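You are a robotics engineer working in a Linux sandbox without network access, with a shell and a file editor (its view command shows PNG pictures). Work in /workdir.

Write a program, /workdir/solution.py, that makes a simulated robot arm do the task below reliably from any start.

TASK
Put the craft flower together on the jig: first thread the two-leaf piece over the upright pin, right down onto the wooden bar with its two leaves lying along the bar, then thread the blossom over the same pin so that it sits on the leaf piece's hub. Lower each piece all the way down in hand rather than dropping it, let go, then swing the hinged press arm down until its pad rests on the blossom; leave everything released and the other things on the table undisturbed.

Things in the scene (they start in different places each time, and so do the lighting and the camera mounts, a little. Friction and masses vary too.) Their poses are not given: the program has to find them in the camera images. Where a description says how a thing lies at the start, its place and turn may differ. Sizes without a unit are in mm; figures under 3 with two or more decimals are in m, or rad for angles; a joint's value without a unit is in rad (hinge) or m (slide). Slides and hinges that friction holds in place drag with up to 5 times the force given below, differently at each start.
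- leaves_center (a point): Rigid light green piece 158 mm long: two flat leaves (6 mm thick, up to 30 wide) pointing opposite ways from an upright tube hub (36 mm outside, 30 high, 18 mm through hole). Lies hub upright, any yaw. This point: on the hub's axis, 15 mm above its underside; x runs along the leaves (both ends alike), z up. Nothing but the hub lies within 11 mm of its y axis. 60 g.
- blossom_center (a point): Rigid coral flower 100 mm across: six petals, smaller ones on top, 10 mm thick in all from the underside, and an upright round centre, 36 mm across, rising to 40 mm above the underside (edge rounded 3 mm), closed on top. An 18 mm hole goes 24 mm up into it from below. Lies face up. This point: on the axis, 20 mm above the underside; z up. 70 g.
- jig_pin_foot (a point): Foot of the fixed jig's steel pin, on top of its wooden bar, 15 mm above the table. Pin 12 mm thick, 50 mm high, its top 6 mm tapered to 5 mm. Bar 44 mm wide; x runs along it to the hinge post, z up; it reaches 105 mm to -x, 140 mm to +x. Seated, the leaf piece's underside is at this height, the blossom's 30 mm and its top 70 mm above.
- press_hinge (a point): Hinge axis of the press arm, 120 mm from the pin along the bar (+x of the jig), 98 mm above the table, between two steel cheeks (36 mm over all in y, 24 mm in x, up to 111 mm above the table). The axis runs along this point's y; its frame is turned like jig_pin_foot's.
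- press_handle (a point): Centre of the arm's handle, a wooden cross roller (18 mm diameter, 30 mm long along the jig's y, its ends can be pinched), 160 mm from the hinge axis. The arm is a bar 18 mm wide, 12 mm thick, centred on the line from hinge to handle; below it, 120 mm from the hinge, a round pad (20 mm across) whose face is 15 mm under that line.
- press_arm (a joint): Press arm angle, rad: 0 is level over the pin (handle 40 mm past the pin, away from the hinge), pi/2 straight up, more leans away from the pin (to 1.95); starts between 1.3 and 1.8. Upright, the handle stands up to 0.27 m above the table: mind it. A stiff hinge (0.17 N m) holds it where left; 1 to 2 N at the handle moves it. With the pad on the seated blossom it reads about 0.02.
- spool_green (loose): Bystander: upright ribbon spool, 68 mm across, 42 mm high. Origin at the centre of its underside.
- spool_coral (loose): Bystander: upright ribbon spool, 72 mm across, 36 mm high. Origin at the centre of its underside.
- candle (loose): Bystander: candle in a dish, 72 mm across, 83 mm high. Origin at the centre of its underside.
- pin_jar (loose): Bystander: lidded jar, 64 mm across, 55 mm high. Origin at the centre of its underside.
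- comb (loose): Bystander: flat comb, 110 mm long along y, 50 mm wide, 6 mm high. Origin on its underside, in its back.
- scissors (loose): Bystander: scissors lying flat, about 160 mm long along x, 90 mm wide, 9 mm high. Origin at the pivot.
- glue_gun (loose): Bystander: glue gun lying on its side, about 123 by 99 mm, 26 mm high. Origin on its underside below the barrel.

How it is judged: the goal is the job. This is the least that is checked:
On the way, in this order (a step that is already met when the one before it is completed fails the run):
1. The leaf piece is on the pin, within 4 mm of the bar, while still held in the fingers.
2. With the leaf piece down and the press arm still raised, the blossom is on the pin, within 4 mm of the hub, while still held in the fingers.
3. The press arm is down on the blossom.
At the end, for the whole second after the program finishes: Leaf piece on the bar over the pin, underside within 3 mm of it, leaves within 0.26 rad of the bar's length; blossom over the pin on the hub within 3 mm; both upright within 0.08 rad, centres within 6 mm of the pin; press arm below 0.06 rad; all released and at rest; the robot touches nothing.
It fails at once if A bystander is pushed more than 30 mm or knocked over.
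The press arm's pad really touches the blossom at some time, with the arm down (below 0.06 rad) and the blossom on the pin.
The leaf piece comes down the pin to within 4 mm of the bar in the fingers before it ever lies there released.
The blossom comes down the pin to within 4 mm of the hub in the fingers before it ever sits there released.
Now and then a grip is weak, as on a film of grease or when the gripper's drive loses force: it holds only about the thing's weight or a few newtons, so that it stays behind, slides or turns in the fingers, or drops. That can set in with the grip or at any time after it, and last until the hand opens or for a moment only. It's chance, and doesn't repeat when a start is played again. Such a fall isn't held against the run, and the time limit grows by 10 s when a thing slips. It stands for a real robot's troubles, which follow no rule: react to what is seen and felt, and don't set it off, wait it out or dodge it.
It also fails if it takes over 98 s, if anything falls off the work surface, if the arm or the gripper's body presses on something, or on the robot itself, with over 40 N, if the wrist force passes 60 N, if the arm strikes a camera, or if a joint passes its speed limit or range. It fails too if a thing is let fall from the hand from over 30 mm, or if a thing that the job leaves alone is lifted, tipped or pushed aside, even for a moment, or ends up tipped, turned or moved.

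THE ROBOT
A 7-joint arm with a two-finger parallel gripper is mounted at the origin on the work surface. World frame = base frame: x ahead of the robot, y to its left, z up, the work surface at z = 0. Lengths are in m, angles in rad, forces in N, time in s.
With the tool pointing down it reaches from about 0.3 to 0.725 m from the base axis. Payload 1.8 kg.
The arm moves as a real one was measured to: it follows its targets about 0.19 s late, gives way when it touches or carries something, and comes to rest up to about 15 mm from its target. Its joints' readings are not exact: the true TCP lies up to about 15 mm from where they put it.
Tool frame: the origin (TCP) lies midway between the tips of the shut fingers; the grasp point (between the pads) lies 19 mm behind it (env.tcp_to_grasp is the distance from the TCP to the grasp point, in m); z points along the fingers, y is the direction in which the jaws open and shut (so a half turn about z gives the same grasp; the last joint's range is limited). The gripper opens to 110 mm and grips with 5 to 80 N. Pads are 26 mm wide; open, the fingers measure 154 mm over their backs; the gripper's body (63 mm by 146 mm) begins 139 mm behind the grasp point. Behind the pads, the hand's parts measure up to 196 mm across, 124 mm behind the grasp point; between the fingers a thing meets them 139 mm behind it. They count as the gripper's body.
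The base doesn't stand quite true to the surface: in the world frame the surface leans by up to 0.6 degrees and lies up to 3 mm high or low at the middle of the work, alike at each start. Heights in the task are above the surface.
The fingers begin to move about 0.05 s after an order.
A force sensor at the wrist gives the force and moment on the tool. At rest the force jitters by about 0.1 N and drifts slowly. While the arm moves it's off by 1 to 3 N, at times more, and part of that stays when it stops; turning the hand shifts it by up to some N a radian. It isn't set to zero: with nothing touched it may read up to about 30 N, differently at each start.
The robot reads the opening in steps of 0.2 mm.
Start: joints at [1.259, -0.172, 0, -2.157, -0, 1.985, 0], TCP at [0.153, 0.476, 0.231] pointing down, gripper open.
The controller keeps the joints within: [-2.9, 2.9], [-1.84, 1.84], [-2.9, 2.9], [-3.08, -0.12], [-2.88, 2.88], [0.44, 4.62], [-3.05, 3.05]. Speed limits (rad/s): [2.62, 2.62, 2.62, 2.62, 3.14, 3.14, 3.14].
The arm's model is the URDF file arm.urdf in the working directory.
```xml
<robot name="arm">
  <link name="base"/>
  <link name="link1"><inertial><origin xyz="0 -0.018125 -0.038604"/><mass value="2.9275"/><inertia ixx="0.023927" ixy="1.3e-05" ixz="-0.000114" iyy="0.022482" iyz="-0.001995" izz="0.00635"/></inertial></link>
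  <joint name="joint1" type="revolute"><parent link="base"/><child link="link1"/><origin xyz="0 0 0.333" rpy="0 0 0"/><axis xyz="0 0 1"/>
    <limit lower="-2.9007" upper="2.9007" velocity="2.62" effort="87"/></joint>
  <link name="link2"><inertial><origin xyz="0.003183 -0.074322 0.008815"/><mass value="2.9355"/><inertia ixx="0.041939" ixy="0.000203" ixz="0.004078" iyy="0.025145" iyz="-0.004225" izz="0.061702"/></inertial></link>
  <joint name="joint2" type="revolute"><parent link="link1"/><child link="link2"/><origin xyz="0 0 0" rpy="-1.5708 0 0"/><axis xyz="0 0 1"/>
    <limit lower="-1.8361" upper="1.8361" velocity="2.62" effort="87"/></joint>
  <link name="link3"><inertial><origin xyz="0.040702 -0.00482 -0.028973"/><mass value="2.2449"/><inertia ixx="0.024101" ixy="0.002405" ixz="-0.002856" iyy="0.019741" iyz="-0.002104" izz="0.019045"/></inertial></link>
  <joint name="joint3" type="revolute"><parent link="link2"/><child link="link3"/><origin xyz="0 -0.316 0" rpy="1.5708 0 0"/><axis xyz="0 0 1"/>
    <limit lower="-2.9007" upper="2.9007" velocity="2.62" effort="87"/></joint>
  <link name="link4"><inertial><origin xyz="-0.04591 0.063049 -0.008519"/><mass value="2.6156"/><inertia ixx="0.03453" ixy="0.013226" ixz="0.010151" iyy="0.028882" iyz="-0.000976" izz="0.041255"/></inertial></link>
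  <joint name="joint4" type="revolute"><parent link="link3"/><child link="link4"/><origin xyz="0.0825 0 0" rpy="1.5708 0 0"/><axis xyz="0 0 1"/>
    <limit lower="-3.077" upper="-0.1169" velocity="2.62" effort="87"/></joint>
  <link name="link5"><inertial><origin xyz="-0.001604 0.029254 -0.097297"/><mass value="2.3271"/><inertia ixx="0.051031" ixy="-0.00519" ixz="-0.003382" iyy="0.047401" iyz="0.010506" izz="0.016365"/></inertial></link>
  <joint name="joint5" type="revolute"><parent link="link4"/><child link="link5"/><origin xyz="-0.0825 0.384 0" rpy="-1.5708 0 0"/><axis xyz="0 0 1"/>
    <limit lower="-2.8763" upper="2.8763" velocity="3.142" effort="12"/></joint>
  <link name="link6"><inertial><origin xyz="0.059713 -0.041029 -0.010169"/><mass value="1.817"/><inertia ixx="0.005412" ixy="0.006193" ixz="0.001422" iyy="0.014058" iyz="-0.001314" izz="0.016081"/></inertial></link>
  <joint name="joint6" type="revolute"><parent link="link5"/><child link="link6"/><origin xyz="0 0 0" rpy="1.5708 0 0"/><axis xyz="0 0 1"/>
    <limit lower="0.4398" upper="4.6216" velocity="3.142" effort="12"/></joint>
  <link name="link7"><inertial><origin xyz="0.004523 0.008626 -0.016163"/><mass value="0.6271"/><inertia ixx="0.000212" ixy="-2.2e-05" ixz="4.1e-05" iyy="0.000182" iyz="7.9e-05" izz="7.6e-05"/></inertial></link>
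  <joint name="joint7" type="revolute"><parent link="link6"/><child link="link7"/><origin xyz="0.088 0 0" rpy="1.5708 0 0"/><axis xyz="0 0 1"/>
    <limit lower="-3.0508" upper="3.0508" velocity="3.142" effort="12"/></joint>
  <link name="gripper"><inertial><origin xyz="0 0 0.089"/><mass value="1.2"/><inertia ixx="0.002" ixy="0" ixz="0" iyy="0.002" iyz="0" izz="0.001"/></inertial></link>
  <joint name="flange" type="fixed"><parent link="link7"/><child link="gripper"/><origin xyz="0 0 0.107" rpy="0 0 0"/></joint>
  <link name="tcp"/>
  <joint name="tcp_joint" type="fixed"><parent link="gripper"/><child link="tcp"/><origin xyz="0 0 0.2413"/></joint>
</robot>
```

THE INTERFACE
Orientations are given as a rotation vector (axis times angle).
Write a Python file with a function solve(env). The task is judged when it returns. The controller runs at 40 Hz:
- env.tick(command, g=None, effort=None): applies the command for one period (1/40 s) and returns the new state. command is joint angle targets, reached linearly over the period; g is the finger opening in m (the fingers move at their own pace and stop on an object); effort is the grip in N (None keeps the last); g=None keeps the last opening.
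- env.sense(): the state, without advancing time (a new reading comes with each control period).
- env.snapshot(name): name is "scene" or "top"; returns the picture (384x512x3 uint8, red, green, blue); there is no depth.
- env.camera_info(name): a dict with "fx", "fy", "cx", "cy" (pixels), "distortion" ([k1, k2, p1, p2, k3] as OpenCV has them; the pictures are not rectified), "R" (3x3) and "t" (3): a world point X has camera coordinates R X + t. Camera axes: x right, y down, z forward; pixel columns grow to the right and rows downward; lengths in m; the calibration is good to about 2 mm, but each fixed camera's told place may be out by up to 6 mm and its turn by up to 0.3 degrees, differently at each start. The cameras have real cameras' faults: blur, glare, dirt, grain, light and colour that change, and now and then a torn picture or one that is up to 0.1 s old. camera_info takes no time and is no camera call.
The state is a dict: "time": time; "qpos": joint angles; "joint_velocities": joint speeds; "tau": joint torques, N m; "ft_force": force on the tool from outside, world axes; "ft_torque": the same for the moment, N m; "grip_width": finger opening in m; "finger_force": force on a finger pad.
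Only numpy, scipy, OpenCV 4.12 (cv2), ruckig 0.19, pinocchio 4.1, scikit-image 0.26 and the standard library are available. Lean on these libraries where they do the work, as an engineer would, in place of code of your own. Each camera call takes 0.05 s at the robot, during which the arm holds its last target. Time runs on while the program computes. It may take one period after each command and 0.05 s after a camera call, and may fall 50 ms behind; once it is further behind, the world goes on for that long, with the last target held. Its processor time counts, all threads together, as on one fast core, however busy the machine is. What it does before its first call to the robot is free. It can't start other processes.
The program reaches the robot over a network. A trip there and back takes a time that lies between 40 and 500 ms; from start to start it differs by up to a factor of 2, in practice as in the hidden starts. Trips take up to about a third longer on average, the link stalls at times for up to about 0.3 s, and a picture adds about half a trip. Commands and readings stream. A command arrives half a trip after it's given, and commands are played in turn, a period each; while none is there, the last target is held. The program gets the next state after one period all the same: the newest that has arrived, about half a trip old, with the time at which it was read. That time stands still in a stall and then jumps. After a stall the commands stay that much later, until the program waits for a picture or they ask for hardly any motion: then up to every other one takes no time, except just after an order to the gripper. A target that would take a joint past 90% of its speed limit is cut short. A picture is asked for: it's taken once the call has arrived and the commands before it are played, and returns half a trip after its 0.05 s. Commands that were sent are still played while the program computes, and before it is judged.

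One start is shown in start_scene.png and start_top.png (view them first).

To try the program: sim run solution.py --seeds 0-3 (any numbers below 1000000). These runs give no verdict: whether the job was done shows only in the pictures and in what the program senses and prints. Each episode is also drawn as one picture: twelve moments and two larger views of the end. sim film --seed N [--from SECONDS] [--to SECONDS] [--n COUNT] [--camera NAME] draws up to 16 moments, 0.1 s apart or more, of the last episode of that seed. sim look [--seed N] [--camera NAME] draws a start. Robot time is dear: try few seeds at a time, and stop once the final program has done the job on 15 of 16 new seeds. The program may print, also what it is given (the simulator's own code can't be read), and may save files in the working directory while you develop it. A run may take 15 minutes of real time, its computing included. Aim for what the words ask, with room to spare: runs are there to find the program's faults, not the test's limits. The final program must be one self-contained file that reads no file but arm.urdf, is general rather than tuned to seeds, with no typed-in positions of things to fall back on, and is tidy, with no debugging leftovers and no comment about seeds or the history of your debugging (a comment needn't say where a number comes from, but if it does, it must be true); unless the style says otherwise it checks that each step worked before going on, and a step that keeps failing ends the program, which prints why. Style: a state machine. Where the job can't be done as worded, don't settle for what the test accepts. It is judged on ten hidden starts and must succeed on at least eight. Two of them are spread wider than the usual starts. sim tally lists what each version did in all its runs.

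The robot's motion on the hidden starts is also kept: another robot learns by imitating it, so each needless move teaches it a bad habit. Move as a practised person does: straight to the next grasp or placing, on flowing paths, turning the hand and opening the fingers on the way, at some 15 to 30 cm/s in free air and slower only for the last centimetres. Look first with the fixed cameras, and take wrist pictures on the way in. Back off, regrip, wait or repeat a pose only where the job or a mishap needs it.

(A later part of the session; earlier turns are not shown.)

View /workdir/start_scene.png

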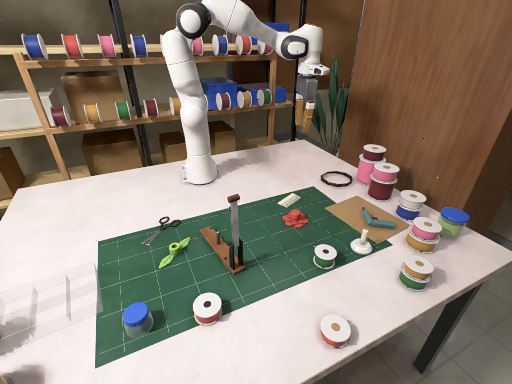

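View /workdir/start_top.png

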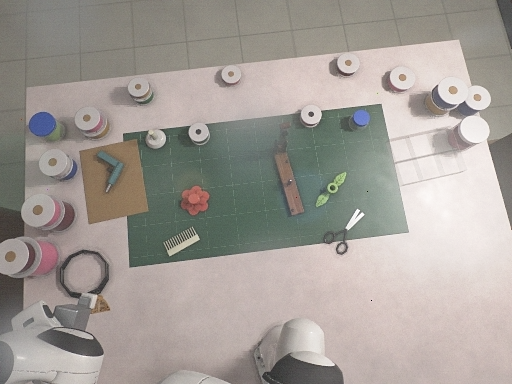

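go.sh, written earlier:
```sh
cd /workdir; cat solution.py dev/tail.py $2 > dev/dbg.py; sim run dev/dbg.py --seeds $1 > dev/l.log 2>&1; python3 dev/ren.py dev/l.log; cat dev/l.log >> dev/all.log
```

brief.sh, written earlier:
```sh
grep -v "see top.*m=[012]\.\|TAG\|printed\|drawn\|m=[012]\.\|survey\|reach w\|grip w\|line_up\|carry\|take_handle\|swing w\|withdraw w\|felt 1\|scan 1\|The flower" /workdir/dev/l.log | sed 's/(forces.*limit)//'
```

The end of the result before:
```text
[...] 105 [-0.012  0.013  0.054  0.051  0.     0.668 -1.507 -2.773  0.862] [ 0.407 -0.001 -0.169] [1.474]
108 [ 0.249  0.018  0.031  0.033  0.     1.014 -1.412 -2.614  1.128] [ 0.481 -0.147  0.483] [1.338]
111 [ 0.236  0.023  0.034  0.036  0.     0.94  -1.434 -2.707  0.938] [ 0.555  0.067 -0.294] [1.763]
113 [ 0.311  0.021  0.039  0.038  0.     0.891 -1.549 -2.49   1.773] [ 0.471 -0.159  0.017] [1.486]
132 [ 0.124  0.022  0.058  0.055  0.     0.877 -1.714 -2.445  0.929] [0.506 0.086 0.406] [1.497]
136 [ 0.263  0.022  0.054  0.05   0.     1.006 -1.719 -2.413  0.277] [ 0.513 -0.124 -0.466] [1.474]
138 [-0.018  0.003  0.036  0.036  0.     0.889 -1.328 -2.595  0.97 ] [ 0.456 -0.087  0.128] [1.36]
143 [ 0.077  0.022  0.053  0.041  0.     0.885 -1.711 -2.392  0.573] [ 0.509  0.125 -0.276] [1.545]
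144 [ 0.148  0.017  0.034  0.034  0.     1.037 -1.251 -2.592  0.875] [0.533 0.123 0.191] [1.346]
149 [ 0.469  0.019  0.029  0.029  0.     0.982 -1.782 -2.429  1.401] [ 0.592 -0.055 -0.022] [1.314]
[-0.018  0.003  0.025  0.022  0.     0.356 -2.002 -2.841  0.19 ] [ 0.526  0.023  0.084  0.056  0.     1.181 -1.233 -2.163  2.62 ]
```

```bash
cd /workdir; PYTHONPATH=dev python3 - <<'E'
from ed import *
between('        middle = np.mean(spline','        enough =','''        line = spline([first, ending[0]])
        sides = (line[:, :3] - jig.translation) @ jig.rotation[:, 1]
        middle = line.mean(0)
        if sides.min() < -0.05 and sides.max() > 0.05:
            middle = line[abs(sides).argmin()]
            middle[2] = max(middle[2], 0.16)
        middle[:2] *= max(0.38 / np.linalg.norm(middle[:2]), 1)
''')
rep('for back, higher in [(b, h) for h in (0, 0.25) for b in (0, 0.03, 0.06, 0.09, 0.13, 0.17)]:','for higher, back in itertools.product((0, 0.25), np.arange(0, 0.25, 0.03)):',
'''    return np.column_stack([np.interp(progress, along, column) for column in path.T])
''','''    rows = np.column_stack([np.interp([0, *progress, along[-1]], along, column) for column in path.T])
    return gaussian_filter1d(rows, 2, axis=0, mode="nearest")
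''','from scipy.optimize','from scipy.ndimage import gaussian_filter1d\nfrom scipy.optimize','self.acceleration += 0.6 *','self.acceleration += 0.5 *')
E
python3 dev/plan.py;  bash dev/go.sh 14-17; bash dev/brief.sh
```

```text
27 [ 0.039  0.019  0.039  0.038  0.     0.972 -1.471 -2.746  1.455] [ 0.42   0.063 -0.172] [1.388]
59 [ 0.35   0.023  0.036  0.036  0.     0.923 -1.352 -2.615  0.957] [ 0.509 -0.112 -0.413] [1.669]
68 [ 0.025  0.012  0.03   0.034  0.     0.458 -1.81  -2.52   0.529] [ 0.469  0.152 -0.135] [1.342]
95 [ 0.015  0.01   0.028  0.032  0.     0.454 -1.578 -2.673  0.535] [ 0.433  0.096 -0.256] [1.331]
138 [ 0.002  0.007  0.036  0.036  0.     0.514 -1.353 -2.595  0.972] [ 0.456 -0.087  0.128] [1.36]
[ 0.002  0.007  0.027  0.022  0.     0.318 -2.005 -2.9    0.189] [ 0.526  0.023  0.084  0.056  0.     0.972 -1.259 -2.163  2.612]
seed 14: ran (25.42 s, 0.96 s of it while the program computed)
  peaks : {'wrist_N': 16.15, 'joint_speed': 0.38}
    7.6 thread w=32.1 ff=40 held [-4.15  0.11  5.46 -0.    0.   -0.03] frompin [-1.49  3.35 75.65]
    9.5 release w=32.1 ff=40 held [-4.34  0.11  5.04 -0.    0.   -0.03] frompin [ 0.56  0.97 15.22]
    14.9 thread w=33.0 ff=40 held [-0.33 -0.03 -2.59 -0.   -0.    0.51] frompin [-0.72  2.06 75.29]
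    16.4 release w=33.0 ff=40 held [-0.54 -0.01 -2.79 -0.   -0.    0.51] frompin [ 0.62  0.28 45.13]
        felt 0.007 [1.65]
        scan 0.02
    end 23.8 joints [ 5.77 -2.43  3.64 -6.39 10.54 -0.98  0.79] table [ 1.28 -6.84 -2.86] jig [ 0.45 -0.1   0.26] [0.01]
seed 15: ran (25.33 s, 0.95 s of it while the program computed)
  peaks : {'wrist_N': 12.71, 'joint_speed': 0.38}
        see scene leaves [-0.9  -0.92  0.01  0.11] sd [0.28 0.33 0.05 0.04] c=0.28 m=3.1
    7.3 thread w=32.1 ff=40 held [-3.77 -0.27  6.41  0.    0.01 -3.06] frompin [-1.72 -0.26 75.18]
    9.5 release w=32.1 ff=40 held [-3.93 -0.28  6.16  0.    0.01 -3.06] frompin [ 0.43  0.91 15.23]
    15.5 thread w=33.0 ff=40 held [ 0.07  0.38 -1.79 -0.   -0.    0.52] frompin [-0.91  2.   74.9 ]
    16.8 release w=33.0 ff=40 held [ 0.11  0.36 -1.76 -0.   -0.    0.52] frompin [-0.09  1.46 44.95]
        felt 0.001 [1.73]
        scan 0.02
    end 23.8 joints [ 5.04 -1.09  2.95 -6.56  9.61 -0.03  0.56] table [ 1.47 -6.79 -2.72] jig [ 0.53  0.   -0.32] [0.02]
seed 16: ran (26.09 s, 1.16 s of it while the program computed)
  peaks : {'wrist_N': 13.12, 'joint_speed': 0.5}
    8.7 thread w=32.1 ff=40 held [-1.76  0.08  6.35  0.    0.01 -0.  ] frompin [-2.02  1.08 75.53]
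    10.7 release w=32.1 ff=40 held [-1.85  0.08  6.26 -0.    0.01 -0.  ] frompin [ 0.38  0.6  15.12]
    16.4 thread w=33.0 ff=40 held [ 0.96 -0.02 -1.9   0.    0.    1.04] frompin [-1.33 -1.07 75.03]
    17.6 release w=33.0 ff=40 held [ 0.67  0.01 -2.32  0.    0.    1.04] frompin [-0.33 -0.54 45.26]
        felt 0.001 [1.62]
        scan 0.02
    end 24.6 joints [ 4.86 -1.25  2.85 -6.22  9.73  0.48  0.72] table [ 1.42 -6.44 -2.23] jig [ 0.54  0.03 -0.1 ] [0.02]
seed 17: ran (24.95 s, 0.78 s of it while the program computed)
  peaks : {'wrist_N': 14.42, 'joint_speed': 0.34}
    7.1 thread w=32.1 ff=40 held [-1.31  0.46  4.74 -0.    0.01  0.01] frompin [ 1.91  0.64 75.64]
    9.1 release w=32.1 ff=40 held [-1.3   0.45  4.8  -0.    0.01  0.01] frompin [ 0.41  0.77 14.94]
    14.6 thread w=33.0 ff=40 held [-0.42  0.19 -2.14 -0.    0.    0.26] frompin [-0.7  0.9 74.7]
    16.0 release w=33.0 ff=40 held [-0.55  0.18 -2.38 -0.    0.    0.26] frompin [-0.36  0.9  45.19]
        felt 0.004 [1.74]
        scan 0.02
    end 23.4 joints [ 5.85 -2.08  4.01 -6.03 10.56 -0.16  0.71] table [ 1.13 -6.85 -2.74] jig [ 0.54 -0.13 -0.09] [0.01]
4 run
```

```bash
cd /workdir; cat > dev/fA.py <<'E'
_lu=Job.line_up; _done=set()
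def line_up(self):
    r=_lu(self)
    if self.piece not in _done:
        _done.add(self.piece); a=self.belief.get('jig')[0]*1e3//20+(2 if self.piece=='blossom' else 0); e=.0095*np.array([np.cos(a),np.sin(a)])
        self.belief.x[22:24]+=e; print('INJECT aim error',e*1e3)
    return r
Job.line_up=line_up
_lo=Job.lower
def lower(self,*a):
    w0=self.arm.wrench(); r=_lo(self,*a)
    if self.carried_height()>.055:
        self.arm.hold(.3); w=self.arm.wrench()-w0; c=self.belief.carried(self.arm.q).translation
        for L in (.2213,.2413,.2613):
            s=self.arm.hand().act(L*UP); p=s+np.cross(w[:3],w[3:])/(w[:3]@w[:3]); p+=w[:3]*(c[2]-p[2])/w[2]; print('   CONTACT',L,(p-c)*1e3,w)
    return r
Job.lower=lower
E
cat > dev/fB.py <<'E'
_st2=Arm._step; _done={}
def st2(self,frame,free):
    n=_L['ev'][-1][0]; k=(n,_J.piece)
    if k not in _done and WHEN(n,_J): _done[k]=9; print('INJECT drop',k)
    for k in _done:
        if _done[k]>0: _done[k]-=1; self.jaws=.045 if _done[k] else .02; break
    _st2(self,frame,free)
Arm._step=st2
E
(cat dev/fB.py; echo "WHEN=lambda n,J:(n=='carry' and J.carried_height()>.004 and J.piece=='blossom') or (n=='thread' and J.piece=='leaves' and J.carried_height()<.04) or (n=='swing' and J.felt_angle()<1.0)") > dev/fC.py
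(cat dev/fB.py; echo "WHEN=lambda n,J:n=='carry' and np.linalg.norm(J.from_pin(J.arm.hand())[:2])<.2") > dev/fD.py
bash dev/go.sh 900-901 dev/fA.py; bash dev/brief.sh | grep -v "see \|thread w"| cut -c1-150; bash dev/go.sh 902 dev/fC.py; grep -v "see\|TAG" dev/l.log;  bash dev/go.sh 903 dev/fD.py; tail -n +14 dev/l.log; head -2 dev/l.log
```

```text
seed 900: ran (26.7 s, 1.74 s of it while the program computed)
  peaks : {'wrist_N': 13.29, 'joint_speed': 0.31}
    INJECT aim error [-5.2   7.95]
       CONTACT 0.2213 [-19.81 -15.18  -0.  ] [-0.64  0.26  5.34 -0.03  0.25 -0.  ]
       CONTACT 0.2413 [-17.72 -16.04  -0.  ] [-0.64  0.26  5.34 -0.03  0.25 -0.  ]
       CONTACT 0.2613 [-15.62 -16.9   -0.  ] [-0.64  0.26  5.34 -0.03  0.25 -0.  ]
    9.6 s: the leaves caught on the pin; trying again
       CONTACT 0.2213 [-22.07  -0.53   0.  ] [-0.63  0.34  6.74  0.07  0.29 -0.01]
       CONTACT 0.2413 [-20.36  -1.39   0.  ] [-0.63  0.34  6.74  0.07  0.29 -0.01]
       CONTACT 0.2613 [-18.64  -2.24  -0.  ] [-0.63  0.34  6.74  0.07  0.29 -0.01]
    12.7 s: the leaves caught on the pin; trying again
       CONTACT 0.2213 [-12.81   6.8    0.  ] [-0.6  -0.03  5.17  0.03  0.22 -0.01]
       CONTACT 0.2413 [-10.32   7.02   0.  ] [-0.6  -0.03  5.17  0.03  0.22 -0.01]
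       CONTACT 0.2613 [-7.83  7.23  0.  ] [-0.6  -0.03  5.17  0.03  0.22 -0.01]
    15.9 s: the leaves caught on the pin; trying again
       CONTACT 0.2213 [-22.76 -12.85   0.  ] [-0.98  0.24  6.1  -0.02  0.4  -0.01]
       CONTACT 0.2413 [-19.16 -13.59   0.  ] [-0.98  0.24  6.1  -0.02  0.4  -0.01]
       CONTACT 0.2613 [-15.56 -14.33   0.  ] [-0.98  0.24  6.1  -0.02  0.4  -0.01]
    18.9 s: the leaves caught on the pin; trying again
       CONTACT 0.2213 [-11.26  -8.06   0.  ] [-0.76  0.05  4.81 -0.02  0.26 -0.01]
       CONTACT 0.2413 [-7.61 -8.22 -0.  ] [-0.76  0.05  4.81 -0.02  0.26 -0.01]
       CONTACT 0.2613 [-3.96 -8.38  0.  ] [-0.76  0.05  4.81 -0.02  0.26 -0.01]
    21.9 s: the leaves caught on the pin; trying again
       CONTACT 0.2213 [-24.15  -0.03   0.  ] [-1.13 -0.13  7.74 -0.01  0.5  -0.01]
       CONTACT 0.2413 [-20.75   0.3    0.  ] [-1.13 -0.13  7.74 -0.01  0.5  -0.01]
       CONTACT 0.2613 [-17.36   0.63   0.  ] [-1.13 -0.13  7.74 -0.01  0.5  -0.01]
    end 25.2 joints [ 4.52 -1.61  2.64 -5.55  8.97  2.09  0.72] table [ 1.42 -6.26 -2.63] jig [ 0.43  0.04 -0.24] [1.72]
    Giving up: the leaves caught on the pin, 6 times.
seed 901: ran (32.68 s, 1.28 s of it while the program computed)
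  peaks : {'wrist_N': 18.48, 'joint_speed': 0.37}
    INJECT aim error [6.15 7.24]
       CONTACT 0.2213 [-34.19   9.36  -0.  ] [-0.73 -0.79  7.25 -0.1   0.36 -0.01]
       CONTACT 0.2413 [-32.51  11.58  -0.  ] [-0.73 -0.79  7.25 -0.1   0.36 -0.01]
       CONTACT 0.2613 [-30.83  13.79  -0.  ] [-0.73 -0.79  7.25 -0.1   0.36 -0.01]
    11.1 s: the leaves caught on the pin; trying again
       CONTACT 0.2213 [-26.89   3.4    0.  ] [-0.78 -0.14  5.66  0.    0.28 -0.01]
       CONTACT 0.2413 [-24.63   3.9    0.  ] [-0.78 -0.14  5.66  0.    0.28 -0.01]
       CONTACT 0.2613 [-22.37   4.39   0.  ] [-0.78 -0.14  5.66  0.    0.28 -0.01]
    14.2 s: the leaves caught on the pin; trying again
    17.1 release w=31.1 ff=40 held [ 5.09  1.56  9.08  0.    0.02 -0.05] frompin [-3.96 -2.33 15.13]
    INJECT aim error [-7.11 -6.3 ]
    23.5 release w=30.9 ff=40 held [ 0.65  0.13 -2.7  -0.   -0.01  0.25] frompin [-0.46  0.01 45.1 ]
        felt -0.003 [1.53]
        scan 0.02
    end 31.1 joints [ 4.1   0.31  2.15 -6.61  9.55  1.34  0.76] table [ 2.07 -7.46 -0.82] jig [0.53 0.14 0.24] [0.01]
2 run
  peaks (forces smoothed over 0.04 s; joint_speed as a share of its limit): {'wrist_N': 13.44, 'joint_speed': 0.37}
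  printed:
    0.0 survey w=110.5 ff=0
        scan 1.35
    0.3 reach w=110.5 ff=0
    5.3 grip w=63.9 ff=0
    6.0 carry w=32.1 ff=40 held [ 0.59  0.    6.18  0.    0.   -3.14] frompin [  33.3  -503.66   -0.  ]
    8.7 line_up w=32.1 ff=40 held [ 0.59  0.    6.18  0.    0.   -3.14] frompin [-0.88  1.3  77.18]
    8.9 thread w=32.1 ff=40 held [ 0.88 -0.02  6.27  0.   -0.01 -3.13] frompin [-1.41  0.15 75.12]
    INJECT drop ('thread', 'leaves')
    10.1 recover w=39.6 ff=0
    10.1 s: the leaves slipped from the fingers; trying again
    10.5 look_down w=45.9 ff=0
    10.7 reach w=62.9 ff=0
    11.5 grip w=63.9 ff=0
    12.1 carry w=32.1 ff=40 held [-0.25  0.    5.94 -0.   -0.    3.14] frompin [-0.37 -1.49 14.96]
    12.6 thread w=32.1 ff=40 held [-0.25  0.    5.94 -0.   -0.    3.14] frompin [ 0.43 -0.78 23.95]
    13.3 release w=32.1 ff=40 held [-0.05  0.01  6.08 -0.    0.    3.14] frompin [-0.65 -0.52 14.93]
    13.7 reach w=44.2 ff=0
    15.7 grip w=63.9 ff=0
    16.2 carry w=33.0 ff=40 held [ 0.2   0.   -2.6  -0.   -0.    0.26] frompin [-47.2  192.08   0.1 ]
    INJECT drop ('carry', 'blossom')
    17.2 recover w=28.7 ff=0
    17.2 s: the blossom slipped from the fingers; trying again
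    17.6 look_down w=45.9 ff=0
    17.9 reach w=63.9 ff=0
    19.3 grip w=63.9 ff=0
    19.9 carry w=33.0 ff=40 held [-0.88 -0.   -2.71  0.    0.    0.27] frompin [-47.93 188.33   0.08]
    21.5 line_up w=33.0 ff=40 held [-0.88 -0.   -2.71  0.    0.    0.27] frompin [ 0.14 -0.76 80.44]
    21.9 thread w=33.0 ff=40 held [-0.9   0.06 -2.41  0.    0.    0.29] frompin [-0.31 -0.16 74.96]
    23.1 release w=33.0 ff=40 held [-1.09  0.08 -2.68 -0.    0.    0.29] frompin [ 0.25  0.47 45.19]
    23.5 take_handle w=50.8 ff=0
    25.6 swing w=27.7 ff=25
        felt 1.364 [1.36]
    INJECT drop ('swing', 'blossom')
    26.9 s: the press arm did not come down on the blossom; trying again
    26.9 find_handle w=41.1 ff=0
        felt 0.399 [1.36]
        scan 0.6199999999999999
    28.5 take_handle w=63.9 ff=0
    30.2 swing w=27.7 ff=25
        felt 0.630 [0.62]
    32.0 withdraw w=27.7 ff=25
        felt -0.002 [0.62]
        scan 0.02
    end 33.8 joints [ 5.81 -1.59  3.84 -6.25 10.63 -0.27  0.64] table [ 1.2  -6.35 -1.46] jig [0.53 0.12 0.06] [0.01]
    The flower is assembled and the press arm is down.
1 run
        see top blossom [0.82 0.3  0.08] sd [0.21 0.21 0.02] c=0.36 m=0.4
        see scene blossom [ 0.28 -0.48  0.01] sd [0.21 0.21 0.02] c=0.44 m=1.3
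    0.3 reach w=110.5 ff=0
        see scene finger [-0.86  1.01] sd [0.21 0.38] c=0.25 m=1.6
        see scene leaves [-0.09  0.18  0.  ] sd [0.22 0.25 0.02] c=0.24 m=0.6
    4.8 grip w=63.9 ff=0
    5.3 carry w=32.1 ff=40 held [-3.39  0.    5.65 -0.   -0.    3.14] frompin [ -78.94 -142.58    0.  ]
    INJECT drop ('carry', 'leaves')
    5.6 recover w=40.3 ff=0
    5.6 s: the leaves slipped from the fingers; trying again
    6.0 look_down w=46.9 ff=0
        see scene finger [ 0.04 -0.3 ] sd [0.22 0.39] c=0.24 m=0.6
        see scene leaves [-0.11  0.02 -0.  ] sd [0.23 0.26 0.02] c=0.24 m=0.1
    6.2 reach w=63.9 ff=0
        see scene finger [-0.06  0.38] sd [0.21 0.39] c=0.25 m=0.9
        see scene leaves [-0.    0.05 -0.  ] sd [0.23 0.25 0.02] c=0.24 m=0.2
    6.9 grip w=63.9 ff=0
    7.4 carry w=32.1 ff=40 held [-0.5   0.    5.85  0.   -0.    3.14] frompin [ -78.85 -142.77   -0.  ]
    9.1 line_up w=32.1 ff=40 held [-0.5   0.    5.85  0.   -0.    3.14] frompin [-0.88  0.59 82.42]
        see scene finger [-0.08 -0.4 ] sd [0.23 0.44] c=0.21 m=0.9
        see scene leaves [ 0.64 -0.13  0.02  0.01] sd [0.31 0.31 0.03 0.03] c=0.26 m=1.7
    9.5 thread w=32.1 ff=40 held [ 1.57  0.15  6.51 -0.    0.    3.15] frompin [ 0.67  2.44 75.15]
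    11.4 release w=32.1 ff=40 held [1.47 0.15 6.42 0.   0.   3.15] frompin [ 0.28  0.4  15.06]
    12.0 reach w=46.1 ff=0
    14.6 grip w=63.9 ff=0
    15.2 carry w=33.0 ff=40 held [ 0.75 -0.   -2.33 -0.   -0.   -0.  ] frompin [204.04 341.23   0.04]
    INJECT drop ('carry', 'blossom')
    17.3 recover w=37.1 ff=0
    17.3 s: the blossom slipped from the fingers; trying again
    17.8 look_down w=45.9 ff=0
        see scene finger [ 0.11 -0.26] sd [0.21 0.41] c=0.22 m=0.7
        see scene blossom NONE c=0.00
    18.1 find_again w=63.9 ff=0
        see top blossom [ 0.34  1.07 -0.06 -0.08  0.01] sd [0.22 0.22 0.02 0.02 0.02] c=0.39 m=0.5
        see scene blossom [ 0.29 -0.35  0.03  0.09  0.02] sd [0.23 0.24 0.03 0.02 0.03] c=0.42 m=3.0
        see top blossom [ 0.12  0.13 -0.03 -0.06 -0.  ] sd [0.21 0.21 0.02 0.02 0.02] c=0.39 m=0.3
        see scene blossom [0.31 0.1  0.05 0.1  0.01] sd [0.23 0.24 0.03 0.02 0.03] c=0.42 m=3.5
    21.1 reach w=63.9 ff=0
    24.4 grip w=63.9 ff=0
    24.9 carry w=33.0 ff=40 held [-0.72 -0.   -2.58  0.    0.    0.26] frompin [14.56 70.96  0.03]
    26.1 line_up w=33.0 ff=40 held [-0.72 -0.   -2.58  0.    0.    0.26] frompin [-1.6  -2.84 76.27]
        see scene finger [-0.03 -0.2 ] sd [0.22 0.43] c=0.19 m=0.4
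        see scene blossom [0.75 0.01 0.   0.01] sd [0.23 0.22 0.03 0.03] c=0.48 m=2.2
    26.4 thread w=33.0 ff=40 held [ 1.4   0.21 -2.11  0.    0.    0.27] frompin [ 0.07 -0.9  73.8 ]
    27.7 release w=33.0 ff=40 held [ 1.41  0.21 -2.05  0.    0.    0.27] frompin [ 0.22 -0.39 44.93]
    28.1 take_handle w=52.9 ff=0
    30.4 swing w=27.7 ff=25
        felt 1.608 [1.6]
    32.9 withdraw w=27.7 ff=25
        felt 0.009 [1.6]
        scan 0.02
        see scene handle [0.28 0.43] sd [0.26 0.24] c=0.11 m=0.9
    end 34.7 joints [ 5.36 -1.16  3.24 -5.81 10.88  1.04  0.67] table [ 1.81 -6.54 -3.84] jig [ 0.49 -0.04  0.28] [0.01]
    TAG 1799218012712939642
    The flower is assembled and the press arm is down.
seed 903 drawn, picture: /workdir/pics/film_56_903.png
1 run
seed 903: ran (36.38 s, 1.55 s of it while the program computed)
  peaks (forces smoothed over 0.04 s; joint_speed as a share of its limit): {'wrist_N': 13.45, 'joint_speed': 0.37}
```

```bash
cd /workdir; PYTHONPATH=dev python3 - <<'E'
from ed import *
between('    def thread(','    def release(','''    def thread(self):
        """Lower the piece over the pin until it is felt to sit; look if it stops at another height."""
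        arm, belief, seat = self.arm, self.belief, self.SEAT[self.piece]
        heights = [PIN_TOP + 9 * MM, PIN_TOP, seat - 14 * MM]
        if self.on_pin(arm.aim() * belief.in_hand()):
            heights = heights[-1:]
        self.lower([pose(self.probe()) * self.over_pin(height) for height in heights], seat)
        if not self.holding():
            return self.recover
        if abs(self.carried_height() - seat) < 3 * MM:
            belief.loosen("jig", self.probe())
            belief.update(lambda x: belief.jig(x).actInv(belief.carried(arm.q, x).translation),
                          seat * UP, np.diag([2.5 * MM, 2.5 * MM, 0.5 * MM]) ** 2)
            return self.release
        before = belief.carried(arm.q).translation
        seen = self.see_carried()
        if seen and self.carried_height() < seat + 5 * MM:
            return self.release
        self.setback(f"the {self.piece} did not go down the pin", allowed=8)
        explained = np.linalg.norm((belief.carried(arm.q).translation - before)[:2]) > 3 * MM
        if self.carried_height() > PIN_TOP - 8 * MM and not explained:
            self.misses += 1
        arm.move([raised(arm.hand(), PIN_TOP + 10 * MM - self.carried_height())], speed=0.12, free=False)
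        arm.settle()
        return self.thread if seen and tilt_of(belief.in_hand()) < 0.1 else self.line_up

''')
between('    def lay_on_seat','    def lower(','''    def lay_on_seat(self):
        jig = self.belief.jig()
        seat = jig * pose(self.SEAT[self.piece] * UP, yaw_of(jig.actInv(self.belief.carried(self.arm.q))))
        self.belief.lay(self.piece, seat, [2 * MM, 2 * MM, 0.5 * MM, 0.01, 0.01, 0.15])

''')
rep('''    def on_handle(''','''    def probe(self):
        """Where to try beside the pin after a miss: on a ring, first along the scene camera's line of sight."""
        if not self.misses:
            return np.zeros(3)
        x, y, _ = self.scene.place - self.belief.jig().translation
        bearing = np.arctan2(y, x) + np.pi / 3 * (0, 3, 1, 4, 5, 2)[(self.misses - 1) % 6]
        return 8 * MM * np.array([np.cos(bearing), np.sin(bearing), 0])

    def on_handle(''','''        self.seated = []
''','''        self.seated = []
        self.misses = 0
''','''        self.belief.take(''','''        self.misses = 0
        self.belief.take(''','''allowed=4)
        self.let_go()''','''allowed=4)
        if np.linalg.norm(self.from_pin(self.arm.hand())[:2]) < 12 * MM:
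            self.lay_on_seat()
        self.let_go()''',
'deque([np.r_[self.state["ft_force"], self.state["ft_torque"]]], maxlen=6)','deque([self.state["ft_force"][2]], maxlen=4)',
'append(np.r_[self.state["ft_force"], self.state["ft_torque"]])','append(self.state["ft_force"][2])',
'''    def wrench(self, periods=6):
        return np.mean(list(self.wrenches)[-periods:], axis=0)''','''    def upward_force(self):
        return np.mean(self.wrenches)''')
s=open('solution.py').read().replace('wrenches','forces').replace('wrench(4)[2]','upward_force()').replace('wrench()[2]','upward_force()'); open('solution.py','w').write(s)
E
(cat dev/fB.py; echo "WHEN=lambda n,J:n=='carry' and np.linalg.norm(J.from_pin(J.arm.aim())[:2])<.055") > dev/fD.py
bash dev/go.sh 900 dev/fA.py; bash dev/brief.sh | grep -v "see \|thread w\|CONTACT"| cut -c1-150;  bash dev/go.sh 904-906 dev/fD.py; grep -v "wood\|handle \[\|finger \[\|TAG" dev/l.log | cut -c1-140
```

```text
seed 900: stopped at 7.40 s: the program stopped with an error, or used up its computing time (7.4 s, 0.49 s of it while the program computed)
  peaks : {'wrist_N': 2.12, 'joint_speed': 0.31}
    Traceback (most recent call last):
      File "/workdir/dev/dbg.py", line 1129, in solve
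        Job(env).run()
        ~~~~~~~~~~~~^^
      File "/workdir/dev/dbg.py", line 1182, in run
        state=state()
      File "/workdir/dev/dbg.py", line 1010, in thread
        self.lower([pose(self.probe()) * self.over_pin(height) for height in heights], seat)
        ~~~~~~~~~~^^^^^^^^^^^^^^^^^^^^^^^^^^^^^^^^^^^^^^^^^^^^^^^^^^^^^^^^^^^^^^^^^^^^^^^^^^
      File "/workdir/dev/dbg.py", line 1200, in lower
        w0=self.arm.wrench(); r=_lo(self,*a)
           ^^^^^^^^^^^^^^^
    AttributeError: 'Arm' object has no attribute 'wrench'
    INJECT aim error [-5.2   7.95]
    end 7.4 joints [ 4.76 -1.74  2.91 -5.65  9.2   1.33  0.67] table [ 1.41 -6.6  -2.56] jig [ 0.43  0.04 -0.24] [1.72]
1 run
seed 904: ran (13.0 s, 1.21 s of it while the program computed)
  peaks (forces smoothed over 0.04 s; joint_speed as a share of its limit): {'wrist_N': 2.78, 'joint_speed': 0.41}
  printed:
    0.0 survey w=110.5 ff=0
        scan 1.5500000000000003
        see top leaves [-0.38  0.3   0.04] sd [0.23 0.23 0.02] c=0.14 m=0.2
        see scene leaves [0.23 0.07 0.02] sd [0.27 0.23 0.02] c=0.10 m=0.7
        see top blossom [-0.38 -0.9   0.05] sd [0.21 0.21 0.02] c=0.44 m=0.3
        see scene blossom [ 0.28 -0.22  0.  ] sd [0.22 0.21 0.02] c=0.45 m=0.9
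    0.3 reach w=110.5 ff=0
        see scene leaves [ 0.29 -0.02 -0.  ] sd [0.33 0.29 0.03] c=0.10 m=0.7
    5.2 grip w=63.9 ff=0
    5.8 carry w=32.1 ff=40 held [-2.17 -0.    5.6  -0.    0.    0.  ] frompin [  93.55 -329.4    -0.  ]
    INJECT drop ('carry', 'leaves')
    7.9 recover w=41.8 ff=0
    7.9 s: the leaves slipped from the fingers; trying again
    8.3 look_down w=46.9 ff=0
        see scene leaves NONE c=-0.00
    8.5 find_again w=63.2 ff=0
        see top leaves [2.12 0.37 0.51 0.02 0.01] sd [0.3  0.45 0.06 0.08 0.04] c=0.13 m=2.5
        see scene leaves [-0.07 -1.36  0.42  0.01  0.01] sd [0.32 0.3  0.05 0.03 0.03] c=0.18 m=5.3
        see top leaves [ 1.55 -0.11  0.72 -0.12  0.2 ] sd [0.26 0.36 0.04 0.06 0.07] c=0.13 m=3.5
        see scene leaves [ 0.04 -0.16  0.36 -0.03 -0.18] sd [0.25 0.25 0.04 0.03 0.03] c=0.22 m=6.8
    end 11.4 joints [ 5.43 -2.72  3.35 -5.02 10.07  1.27  0.7 ] table [ 1.05 -6.4  -2.58] jig [ 0.42 -0.02 -0.2 ] [1.55]
    Giving up: the leaves fell over and cannot be gripped from above.
seed 905: ran (13.36 s, 1.21 s of it while the program computed)
  peaks (forces smoothed over 0.04 s; joint_speed as a share of its limit): {'wrist_N': 2.76, 'joint_speed': 0.3}
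  printed:
    0.0 survey w=110.5 ff=0
        scan 1.6000000000000003
        see top leaves [ 0.02  1.   -0.03] sd [0.21 0.23 0.02] c=0.14 m=0.2
        see scene leaves [ 0.23 -0.06 -0.  ] sd [0.21 0.22 0.02] c=0.23 m=0.3
        see top blossom [-0.33  1.38 -0.09] sd [0.21 0.21 0.02] c=0.39 m=0.5
        see scene blossom [-0.14 -0.49 -0.01] sd [0.21 0.21 0.02] c=0.48 m=1.5
    0.3 reach w=110.5 ff=0
        see scene leaves [ 0.   -0.29 -0.  ] sd [0.22 0.21 0.02] c=0.23 m=1.0
    5.3 grip w=63.9 ff=0
    5.9 carry w=32.1 ff=40 held [-1.56  0.    5.77  0.   -0.    3.14] frompin [  40.89 -337.43    0.02]
    INJECT drop ('carry', 'leaves')
    7.8 recover w=41.5 ff=0
    7.8 s: the leaves slipped from the fingers; trying again
    8.2 look_down w=44.7 ff=0
        see scene leaves NONE c=0.02
    8.5 find_again w=63.6 ff=0
        see top leaves [ 4.59  0.01 -0.38 -0.5  -0.08] sd [0.33 0.32 0.05 0.06 0.03] c=0.11 m=3.1
        see scene leaves [ 0.47 -4.29  0.04  0.37  0.09] sd [0.28 0.34 0.05 0.03 0.03] c=0.17 m=6.4
        see top leaves [-0.16  0.11 -0.19 -0.26 -0.02] sd [0.33 0.32 0.06 0.05 0.03] c=0.11 m=1.6
        see scene leaves [-0.88 -4.06  0.22  0.1  -0.23] sd [0.28 0.31 0.05 0.04 0.04] c=0.11 m=7.8
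    end 11.7 joints [ 5.21 -1.66  3.34 -6.11  9.49  0.17  0.7 ] table [ 1.38 -6.52 -2.36] jig [ 0.55  0.07 -0.33] [1.63]
    Giving up: the leaves fell over and cannot be gripped from above.
seed 906: ran (39.37 s, 2.7 s of it while the program computed)
  peaks (forces smoothed over 0.04 s; joint_speed as a share of its limit): {'wrist_N': 13.38, 'joint_speed': 0.45}
  printed:
    0.0 survey w=110.5 ff=0
        scan 1.7000000000000004
        see top leaves [ 0.06  0.57 -0.08] sd [0.22 0.21 0.02] c=0.13 m=0.4
        see scene leaves [ 0.16 -0.05 -0.02] sd [0.23 0.22 0.02] c=0.24 m=0.6
        see top blossom [ 0.22 -0.44 -0.06] sd [0.21 0.21 0.02] c=0.44 m=0.3
        see scene blossom [ 0.67 -0.22  0.  ] sd [0.21 0.21 0.02] c=0.51 m=0.9
    0.3 reach w=110.5 ff=0
        see scene leaves [ 0.14 -0.03  0.01] sd [0.26 0.24 0.02] c=0.24 m=0.5
    4.4 grip w=63.9 ff=0
    4.9 carry w=32.1 ff=40 held [-0.71  0.    6.64  0.    0.   -0.  ] frompin [ 93.8  369.22  -0.01]
    INJECT drop ('carry', 'leaves')
    7.4 recover w=41.7 ff=0
    7.4 s: the leaves slipped from the fingers; trying again
    7.8 look_down w=46.9 ff=0
        see scene leaves NONE c=0.00
    8.0 find_again w=63.1 ff=0
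        see top leaves [-0.57 -0.13 -0.28  0.03 -0.02] sd [0.29 0.28 0.03 0.03 0.03] c=0.10 m=1.4
        see scene leaves [-1.25 -3.05  0.12  0.    0.02] sd [0.42 0.29 0.08 0.04 0.08] c=0.26 m=2.4
        see top leaves [ 0.21  0.09 -0.1   0.05  0.  ] sd [0.3  0.28 0.04 0.03 0.03] c=0.11 m=0.5
        see scene leaves [-0.44 -0.22  0.21 -0.07 -0.06] sd [0.43 0.29 0.08 0.04 0.07] c=0.25 m=2.7
    10.9 reach w=63.9 ff=0
        see scene leaves [-0.63 -0.71 -0.05] sd [0.44 0.29 0.04] c=0.18 m=2.1
    14.6 grip w=63.9 ff=0
    15.2 s: the fingers missed the leaves; trying again
    15.6 find_again w=47.8 ff=0
        see top leaves [ 0.07  0.08 -0.28  0.28  0.03] sd [0.35 0.3  0.04 0.05 0.03] c=0.10 m=1.9
        see scene leaves [-0.22 -1.59  0.54 -0.13  0.05] sd [0.54 0.32 0.1  0.06 0.08] c=0.27 m=5.7
        see top leaves [ 0.09  0.14 -0.15  0.16 -0.  ] sd [0.35 0.31 0.04 0.06 0.03] c=0.11 m=1.0
        see scene leaves [-4.1  -1.34  0.64  0.08  0.12] sd [0.53 0.5  0.13 0.06 0.09] c=0.10 m=8.2
    18.4 reach w=63.9 ff=0
        see scene leaves [-0.48  0.52  0.13] sd [0.54 0.42 0.07] c=0.10 m=2.0
    22.8 grip w=63.9 ff=4
    23.4 carry w=28.4 ff=40 held [ 1.31 -0.    0.39  0.   -0.   -0.  ] frompin [-5.19 75.26  0.05]
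    25.1 line_up w=28.2 ff=40 held [ 1.31 -0.    0.39  0.   -0.   -0.  ] frompin [-4.   -3.76 74.02]
        see scene leaves [ 1.46  1.64 -0.02  0.14] sd [0.41 0.5  0.03 0.03] c=0.13 m=3.6
    25.5 thread w=28.2 ff=40 held [ 4.7   0.08 -1.82  0.   -0.01  0.09] frompin [ 2.16 -1.4  69.82]
        see scene leaves [-1.01 -3.25 -0.24 -0.02] sd [0.43 0.35 0.04 0.04] c=0.21 m=9.2
    27.6 s: the leaves moved in the fingers
    27.6 s: the leaves did not go down the pin; trying again
    28.3 line_up w=28.1 ff=40 held [ 2.28  0.04 10.86  0.   -0.23  0.09] frompin [-2.92 -1.66 71.11]
        see scene leaves [-0.39 -0.24 -0.05  0.  ] sd [0.47 0.35 0.03 0.04] c=0.18 m=1.3
    28.5 s: the leaves hung askew; trying again
    28.5 put_back w=28.1 ff=40
    32.4 look_down w=45.9 ff=0
        see scene leaves [-0.61  1.43 -0.  ] sd [0.32 0.29 0.04] c=0.05 m=1.4
    32.7 reach w=63.9 ff=0
        see scene leaves NONE c=0.02
    33.8 grip w=63.9 ff=0
    34.4 s: the fingers missed the leaves; trying again
    34.8 find_again w=45.9 ff=0
        see top leaves [ 0.68 -0.93  0.34  0.15 -0.07] sd [0.41 0.37 0.08 0.08 0.05] c=0.15 m=1.8
        see scene leaves [-1.35  2.36 -0.08  0.28 -0.01] sd [0.34 0.31 0.07 0.03 0.04] c=0.14 m=5.7
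        see top leaves [-1.01 -1.25  0.67 -0.11  0.26] sd [0.35 0.3  0.06 0.06 0.08] c=0.12 m=3.4
        see scene leaves [-0.84 -0.52  0.42 -0.03 -0.1 ] sd [0.28 0.28 0.05 0.03 0.03] c=0.23 m=5.7
    end 37.6 joints [ 5.72 -2.4   3.67 -5.79 11.67 -1.05  0.55] table [ 1.33 -6.68 -3.47] jig [ 0.45 -0.03  0.17] [1.7]
    Giving up: the leaves fell over and cannot be gripped from above.
seed 904 drawn, picture: /workdir/pics/film_60_904.png
seed 905 drawn, picture: /workdir/pics/film_60_905.png
seed 906 drawn, picture: /workdir/pics/film_60_906.png
3 run
```

```bash
cd /workdir; cat > dev/fall.py <<'E'
import sys,pickle; sys.path[:0]=['.','dev']
from solution import *
rows=[]
for s in sys.argv[1:]:
    d=pickle.load(open(f'data/r_s{s}.pkl','rb')); o=[]
    for n,im,st,x,P,ev in d['im']:
        if ev!='find_again': continue
        u=Camera(n,d[n]).project(np.r_[x[22:24],.02]).astype(int); o.append(cv2.resize(im[u[1]-45:u[1]+45,u[0]-45:u[0]+45,::-1],None,fx=5,fy=5,interpolation=cv2.INTER_CUBIC))
    rows+=o
rows+=[rows[0]*0]*(-len(rows)%4)
cv2.imwrite('dev/z.png',np.vstack([np.hstack(rows[i:i+4]) for i in range(0,len(rows),4)]))
E
python3 dev/fall.py 904 905 906; python3 dev/seat.py 7 14.6 16.6 4
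```

View /workdir/dev/z.png

```text
Traceback (most recent call last):
  File "/workdir/dev/seat.py", line 4, in <module>
    d=pickle.load(open(f'data/r_s{sys.argv[1]}.pkl','rb')); t0,t1=map(float,sys.argv[2:4]); b=Belief(Kinematics()); b.x=[e for e in d['ev'] if e[2]['time']<=t0][-1][3]
                  ~~~~^^^^^^^^^^^^^^^^^^^^^^^^^^^^^^^^^^^
FileNotFoundError: [Errno 2] No such file or directory: 'data/r_s7.pkl'
```

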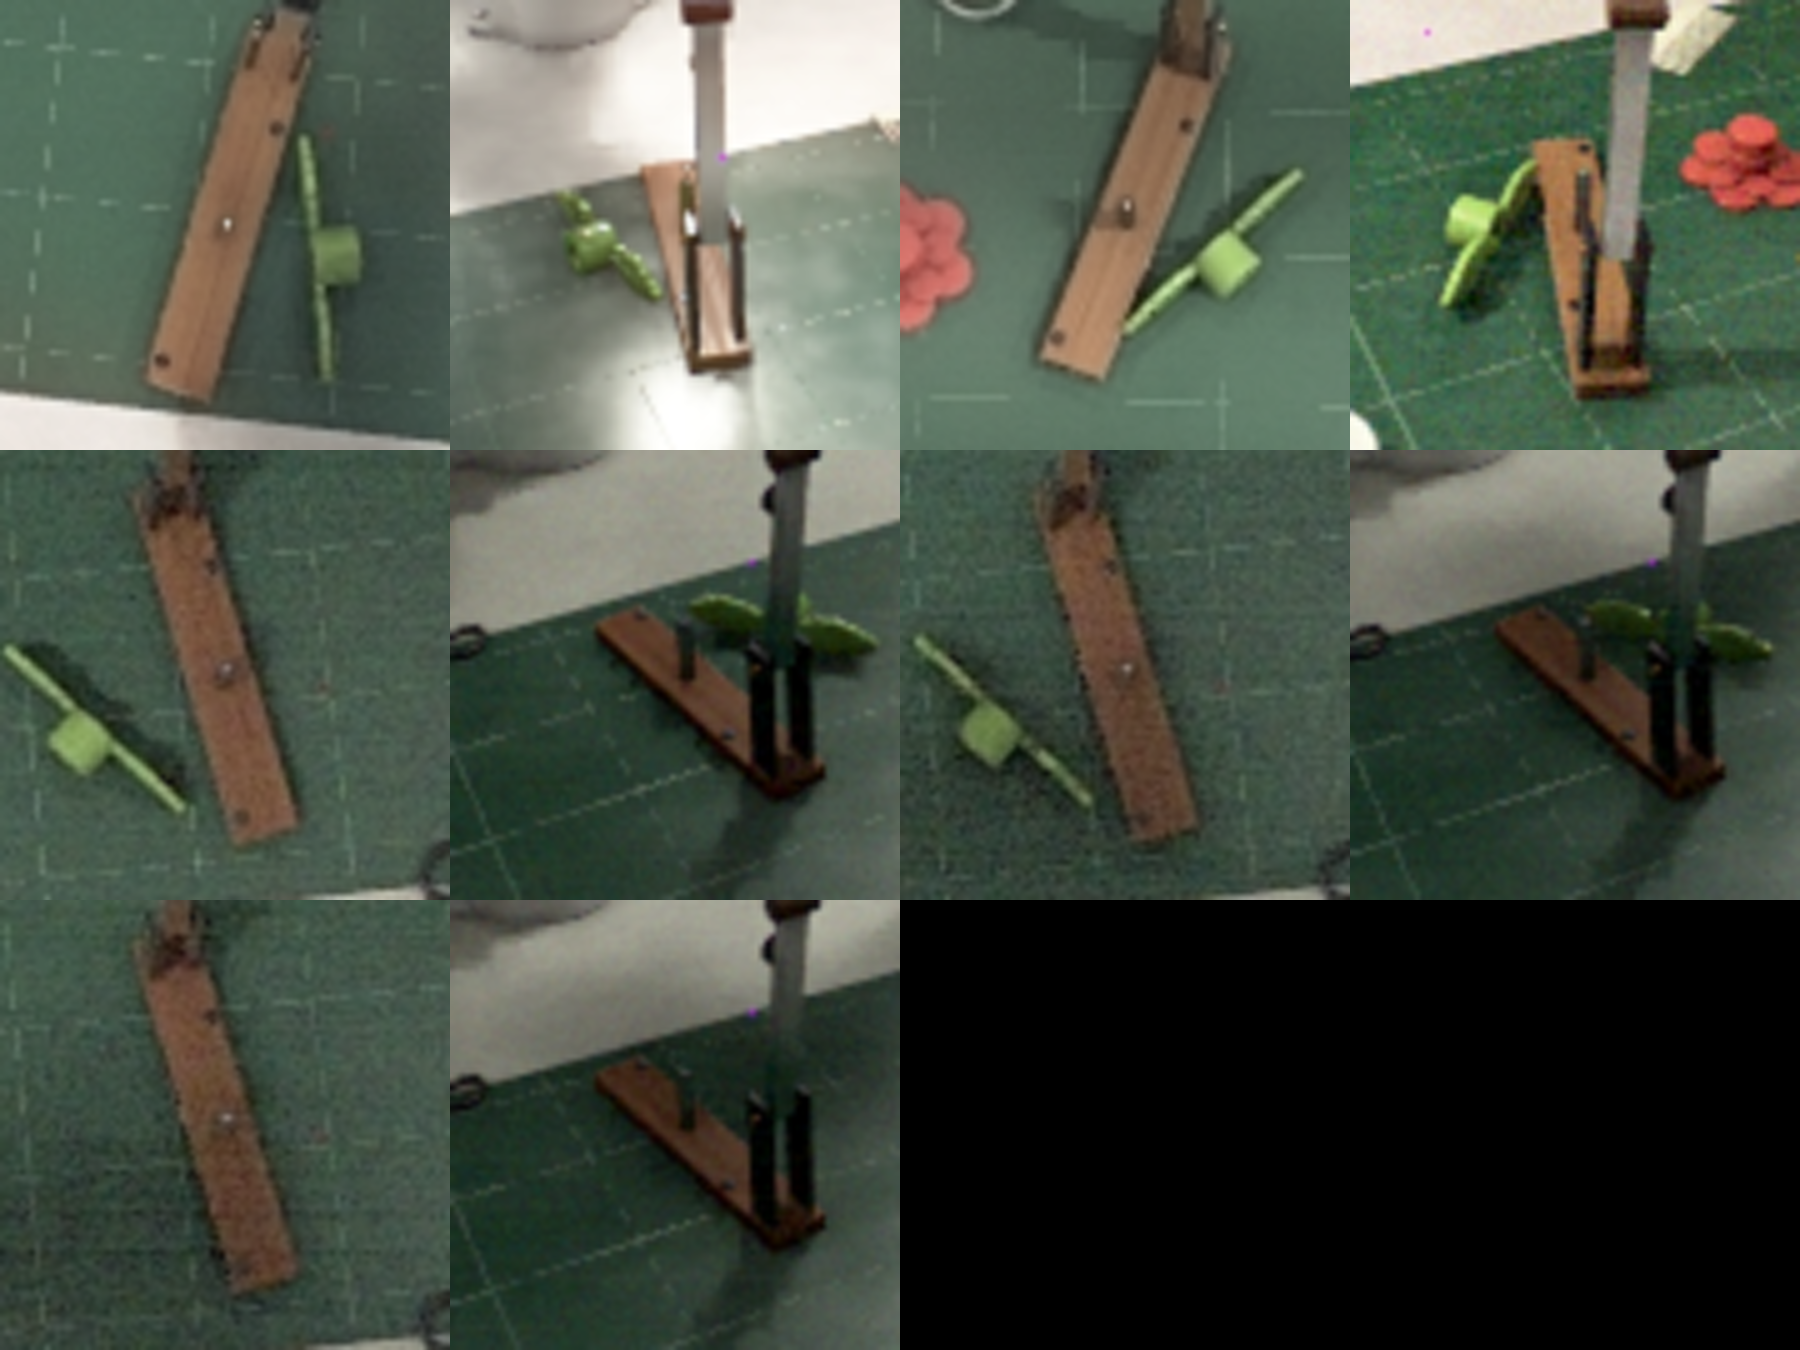

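```bash
cd /workdir; PYTHONPATH=dev python3 - <<'E'
from ed import *
rep('def search_table(camera, picture, name, model, turns):','def search_table(camera, picture, name, model, turns, posture=UPRIGHT):',
'''        corners = (model.points @ pose(UP, yaw).rotation.T)[:, :2] / step + half
        for face in itertools.compress(model.faces, model.normals[:, 2] > 0.9):''','''        turn = (pose(UP, yaw) * posture).rotation
        corners = model.points @ turn[:2].T / step + half
        for face in itertools.compress(model.faces, model.normals @ turn[2] > 0.3):''',
'''def press_frame(''','''UPRIGHT = pose([0, 0, 0])
ON_ITS_SIDE = frame_from([0, 0, HUB_WIDTH / 2, np.pi / 2, 0, 0])


def press_frame(''',
'''        turns = np.arange(0, self.SYMMETRY[name], 0.15)
        (x, y, yaw), contrast = search_table(self.top, pictures[self.top], name, PIECES[name], turns)
''','''        postures = [(UPRIGHT, np.arange(0, self.SYMMETRY[name], 0.15))]
        if fallen and name == "leaves":
            postures.append((ON_ITS_SIDE, np.arange(-np.pi, np.pi, 0.07)))
        finds = [(*search_table(self.top, pictures[self.top], name, PIECES[name], turns, posture), posture)
                 for posture, turns in postures]
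        (x, y, yaw), contrast, posture = max(finds, key=lambda find: find[1])
''','pose([x, y, 0], yaw), spread)','pose([x, y, 0], yaw) * posture, spread)',
'''            level = self.SEAT[name] if self.on_pin(belief.lying(name)) else 0.0
            belief.update(lambda x: belief.get(name, x)[2:5], [level + Belief.PIVOT[2], 0, 0],
                          np.diag([0.3 * MM, 0.002, 0.002]) ** 2, gate=5.5)
''','''            # If the sightings allow it, the piece rests squarely on the table or on its seat.
            level = self.SEAT[name] if self.on_pin(belief.lying(name)) else 0.0
            resting = values_of(raised(posture, level) * pose(Belief.PIVOT))[2:5]
            play = [0.3 * MM, 0.002, 0.002 if posture is UPRIGHT else 0.1]
            belief.update(lambda x: belief.get(name, x)[2:5], resting, np.diag(play) ** 2, gate=5.5)
''','One that has fallen may lean on something.','One that has fallen may lean or lie on its side.',
'''        if tilt_of(self.belief.lying(self.piece)) > 0.8:
            raise GiveUp(f"the {self.piece} fell over and cannot be gripped from above")
        return self.reach
''','''        if tilt_of(self.belief.lying(self.piece)) < 0.8:
            return self.reach
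        if self.piece == "blossom":
            raise GiveUp("the blossom fell over and cannot be gripped from above")
        return self.stand_up

    def stand_up(self):
        """Take the toppled leaf piece by its hub with the hand slanted, and set it down upright."""
        arm, belief = self.arm, self.belief
        self.setback("the leaves lay on their side")
        fallen, home = belief.lying("leaves"), self.homes["leaves"].translation
        slanted = frame_from([0, -4 * MM, 19 * MM, -np.pi / 4, 0, 0])
        grasp = self.handiest([fallen * slanted * pose([0, 0, 0], side * np.pi / 2) for side in (-1, 1)])
        arm.move(self.route(0, [grasp * pose(h * MM * UP) for h in (120, 2, 0)]), last=25 * MM, last_speed=0.05)
        if not self.close(HUB_WIDTH, 40):
            self.let_go()
            return self.find_again
        hold = fallen.actInv(grasp)
        belief.reset("held", values_of(hold.actInv(pose(Belief.PIVOT))), np.zeros(6))
        place = self.handiest([pose(home, yaw) * hold for yaw in np.arange(-np.pi, np.pi, 0.25)])
        if arm.move(self.route(0.09, [raised(place, 0.09), raised(place, 0.02)], laden=True), speed=0.25,
                    until=lambda: not self.holding()):
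            return self.recover
        arm.settle()
        self.lower([raised(place, -12 * MM)], 0)
        belief.lay("leaves", place * hold.inverse(), [6 * MM, 6 * MM, 0.5 * MM, 0.01, 0.01, 0.2])
        self.let_go()
        arm.move([place * pose(0.06 * UP), pose(home + 0.1 * UP, yaw_of(place))])
        return self.look_down
''','''    def grasp_frame(''','''    def handiest(self, hands):
        """Of these hand frames, one well within reach and clear of the press that needs little turning."""
        kinematics, now = self.arm.kinematics, self.arm.wanted

        def cost(hand):
            q = now
            for row in spline([self.arm.aim(), hand])[29::30]:
                q = kinematics.joints(frame_from(row), q)
            spare = np.minimum(q - kinematics.model.lowerPositionLimit, kinematics.model.upperPositionLimit - q)
            reached = np.linalg.norm(kinematics.hand(q).translation - hand.translation) < MM
            awkward = not reached or spare.min() < 0.2 or q[3] > -0.9
            return np.linalg.norm(q - now) + 100 * awkward + 100 * max(0.08 - self.clearance([hand]), 0)
        return min(hands, key=cost)

    def grasp_frame(''',
'''(32, 73, 300)]]) * MM''','''(32, 73, 262)],
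                           [(-55, -55, 262), (55, 55, 420)]]) * MM''',"their roots and the gripper's body.","their roots, the gripper's body and the wrist.")
E
cat > dev/off2.py <<'E'
import sys,pickle; sys.path[:0]=['.','dev']
import solution; from solution import *
np.set_printoptions(precision=3,suppress=True,linewidth=190)
o=solution.search_table
def st(*a): r=o(*a); print('   c=%.3f'%r[1],end=''); return r
solution.search_table=st
for s in (904,905,906,14,15,16,17,900,901,902,903):
    d=pickle.load(open(f'data/r_s{s}.pkl','rb')); I=[i for i in d['im'] if i[5] in('find_again','survey')]
    class E:
        sense=lambda s:I[0][2]; camera_info=lambda s,n:d[n]
    for a,b in zip(I[::2],I[1::2]):
        J=Job(E()); src=a if a[5]!='survey' else d['im'][2]; J.belief.x,J.belief.P=src[3].copy(),src[4].copy()
        print(' ',s,a[5],J.find_piece('leaves',{J.top:np.float32(a[1]),J.scene:np.float32(b[1])},True),J.belief.get('leaves'))
E
python3 dev/off2.py
```

```text
   c=0.195   c=0.137  904 survey True [ 0.451 -0.358  0.015 -0.     0.     0.793]
   c=0.134   c=0.176  904 find_again True [ 0.416 -0.091  0.018  1.571  0.     0.183]
   c=0.204   c=0.139  905 survey True [ 0.48  -0.267  0.015  0.     0.     2.975]
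   c=0.163   c=0.185  905 find_again True [ 0.525  0.     0.018  1.571  0.011 -0.798]
   c=0.200   c=0.146  906 survey True [ 0.482  0.356  0.015 -0.    -0.     2.168]
   c=0.139   c=0.177  906 find_again True [ 0.42   0.067  0.018  1.571 -0.008 -2.418]
   c=0.129   c=0.159  906 find_again True [ 0.425  0.061  0.018  1.57  -0.016 -2.432]
   c=0.166   c=0.183  906 find_again True [0.487 0.35  0.018 1.571 0.012 2.148]
   c=0.233   c=0.167  14 survey True [ 0.602  0.363  0.015 -0.    -0.     1.871]
   c=0.184   c=0.121  15 survey True [ 0.515  0.252  0.015  0.    -0.     2.02 ]
   c=0.199   c=0.146  16 survey True [ 0.57  -0.165  0.015  0.    -0.     2.062]
   c=0.210   c=0.146  17 survey True [ 0.519  0.287  0.015  0.    -0.     1.267]
   c=0.246   c=0.168  900 survey True [ 0.49   0.41   0.015 -0.     0.     2.216]
   c=0.181   c=0.121  901 survey True [ 0.396 -0.307  0.015 -0.     0.     1.455]
   c=0.167   c=0.115  902 survey True [ 0.597 -0.378  0.015  0.     0.     2.649]
   c=0.174   c=0.118  903 survey True [ 0.455 -0.204  0.015  0.     0.     2.823]
   c=0.286   c=0.198  903 find_again True [ 0.49  -0.044  0.03  -0.     0.     0.267]
```

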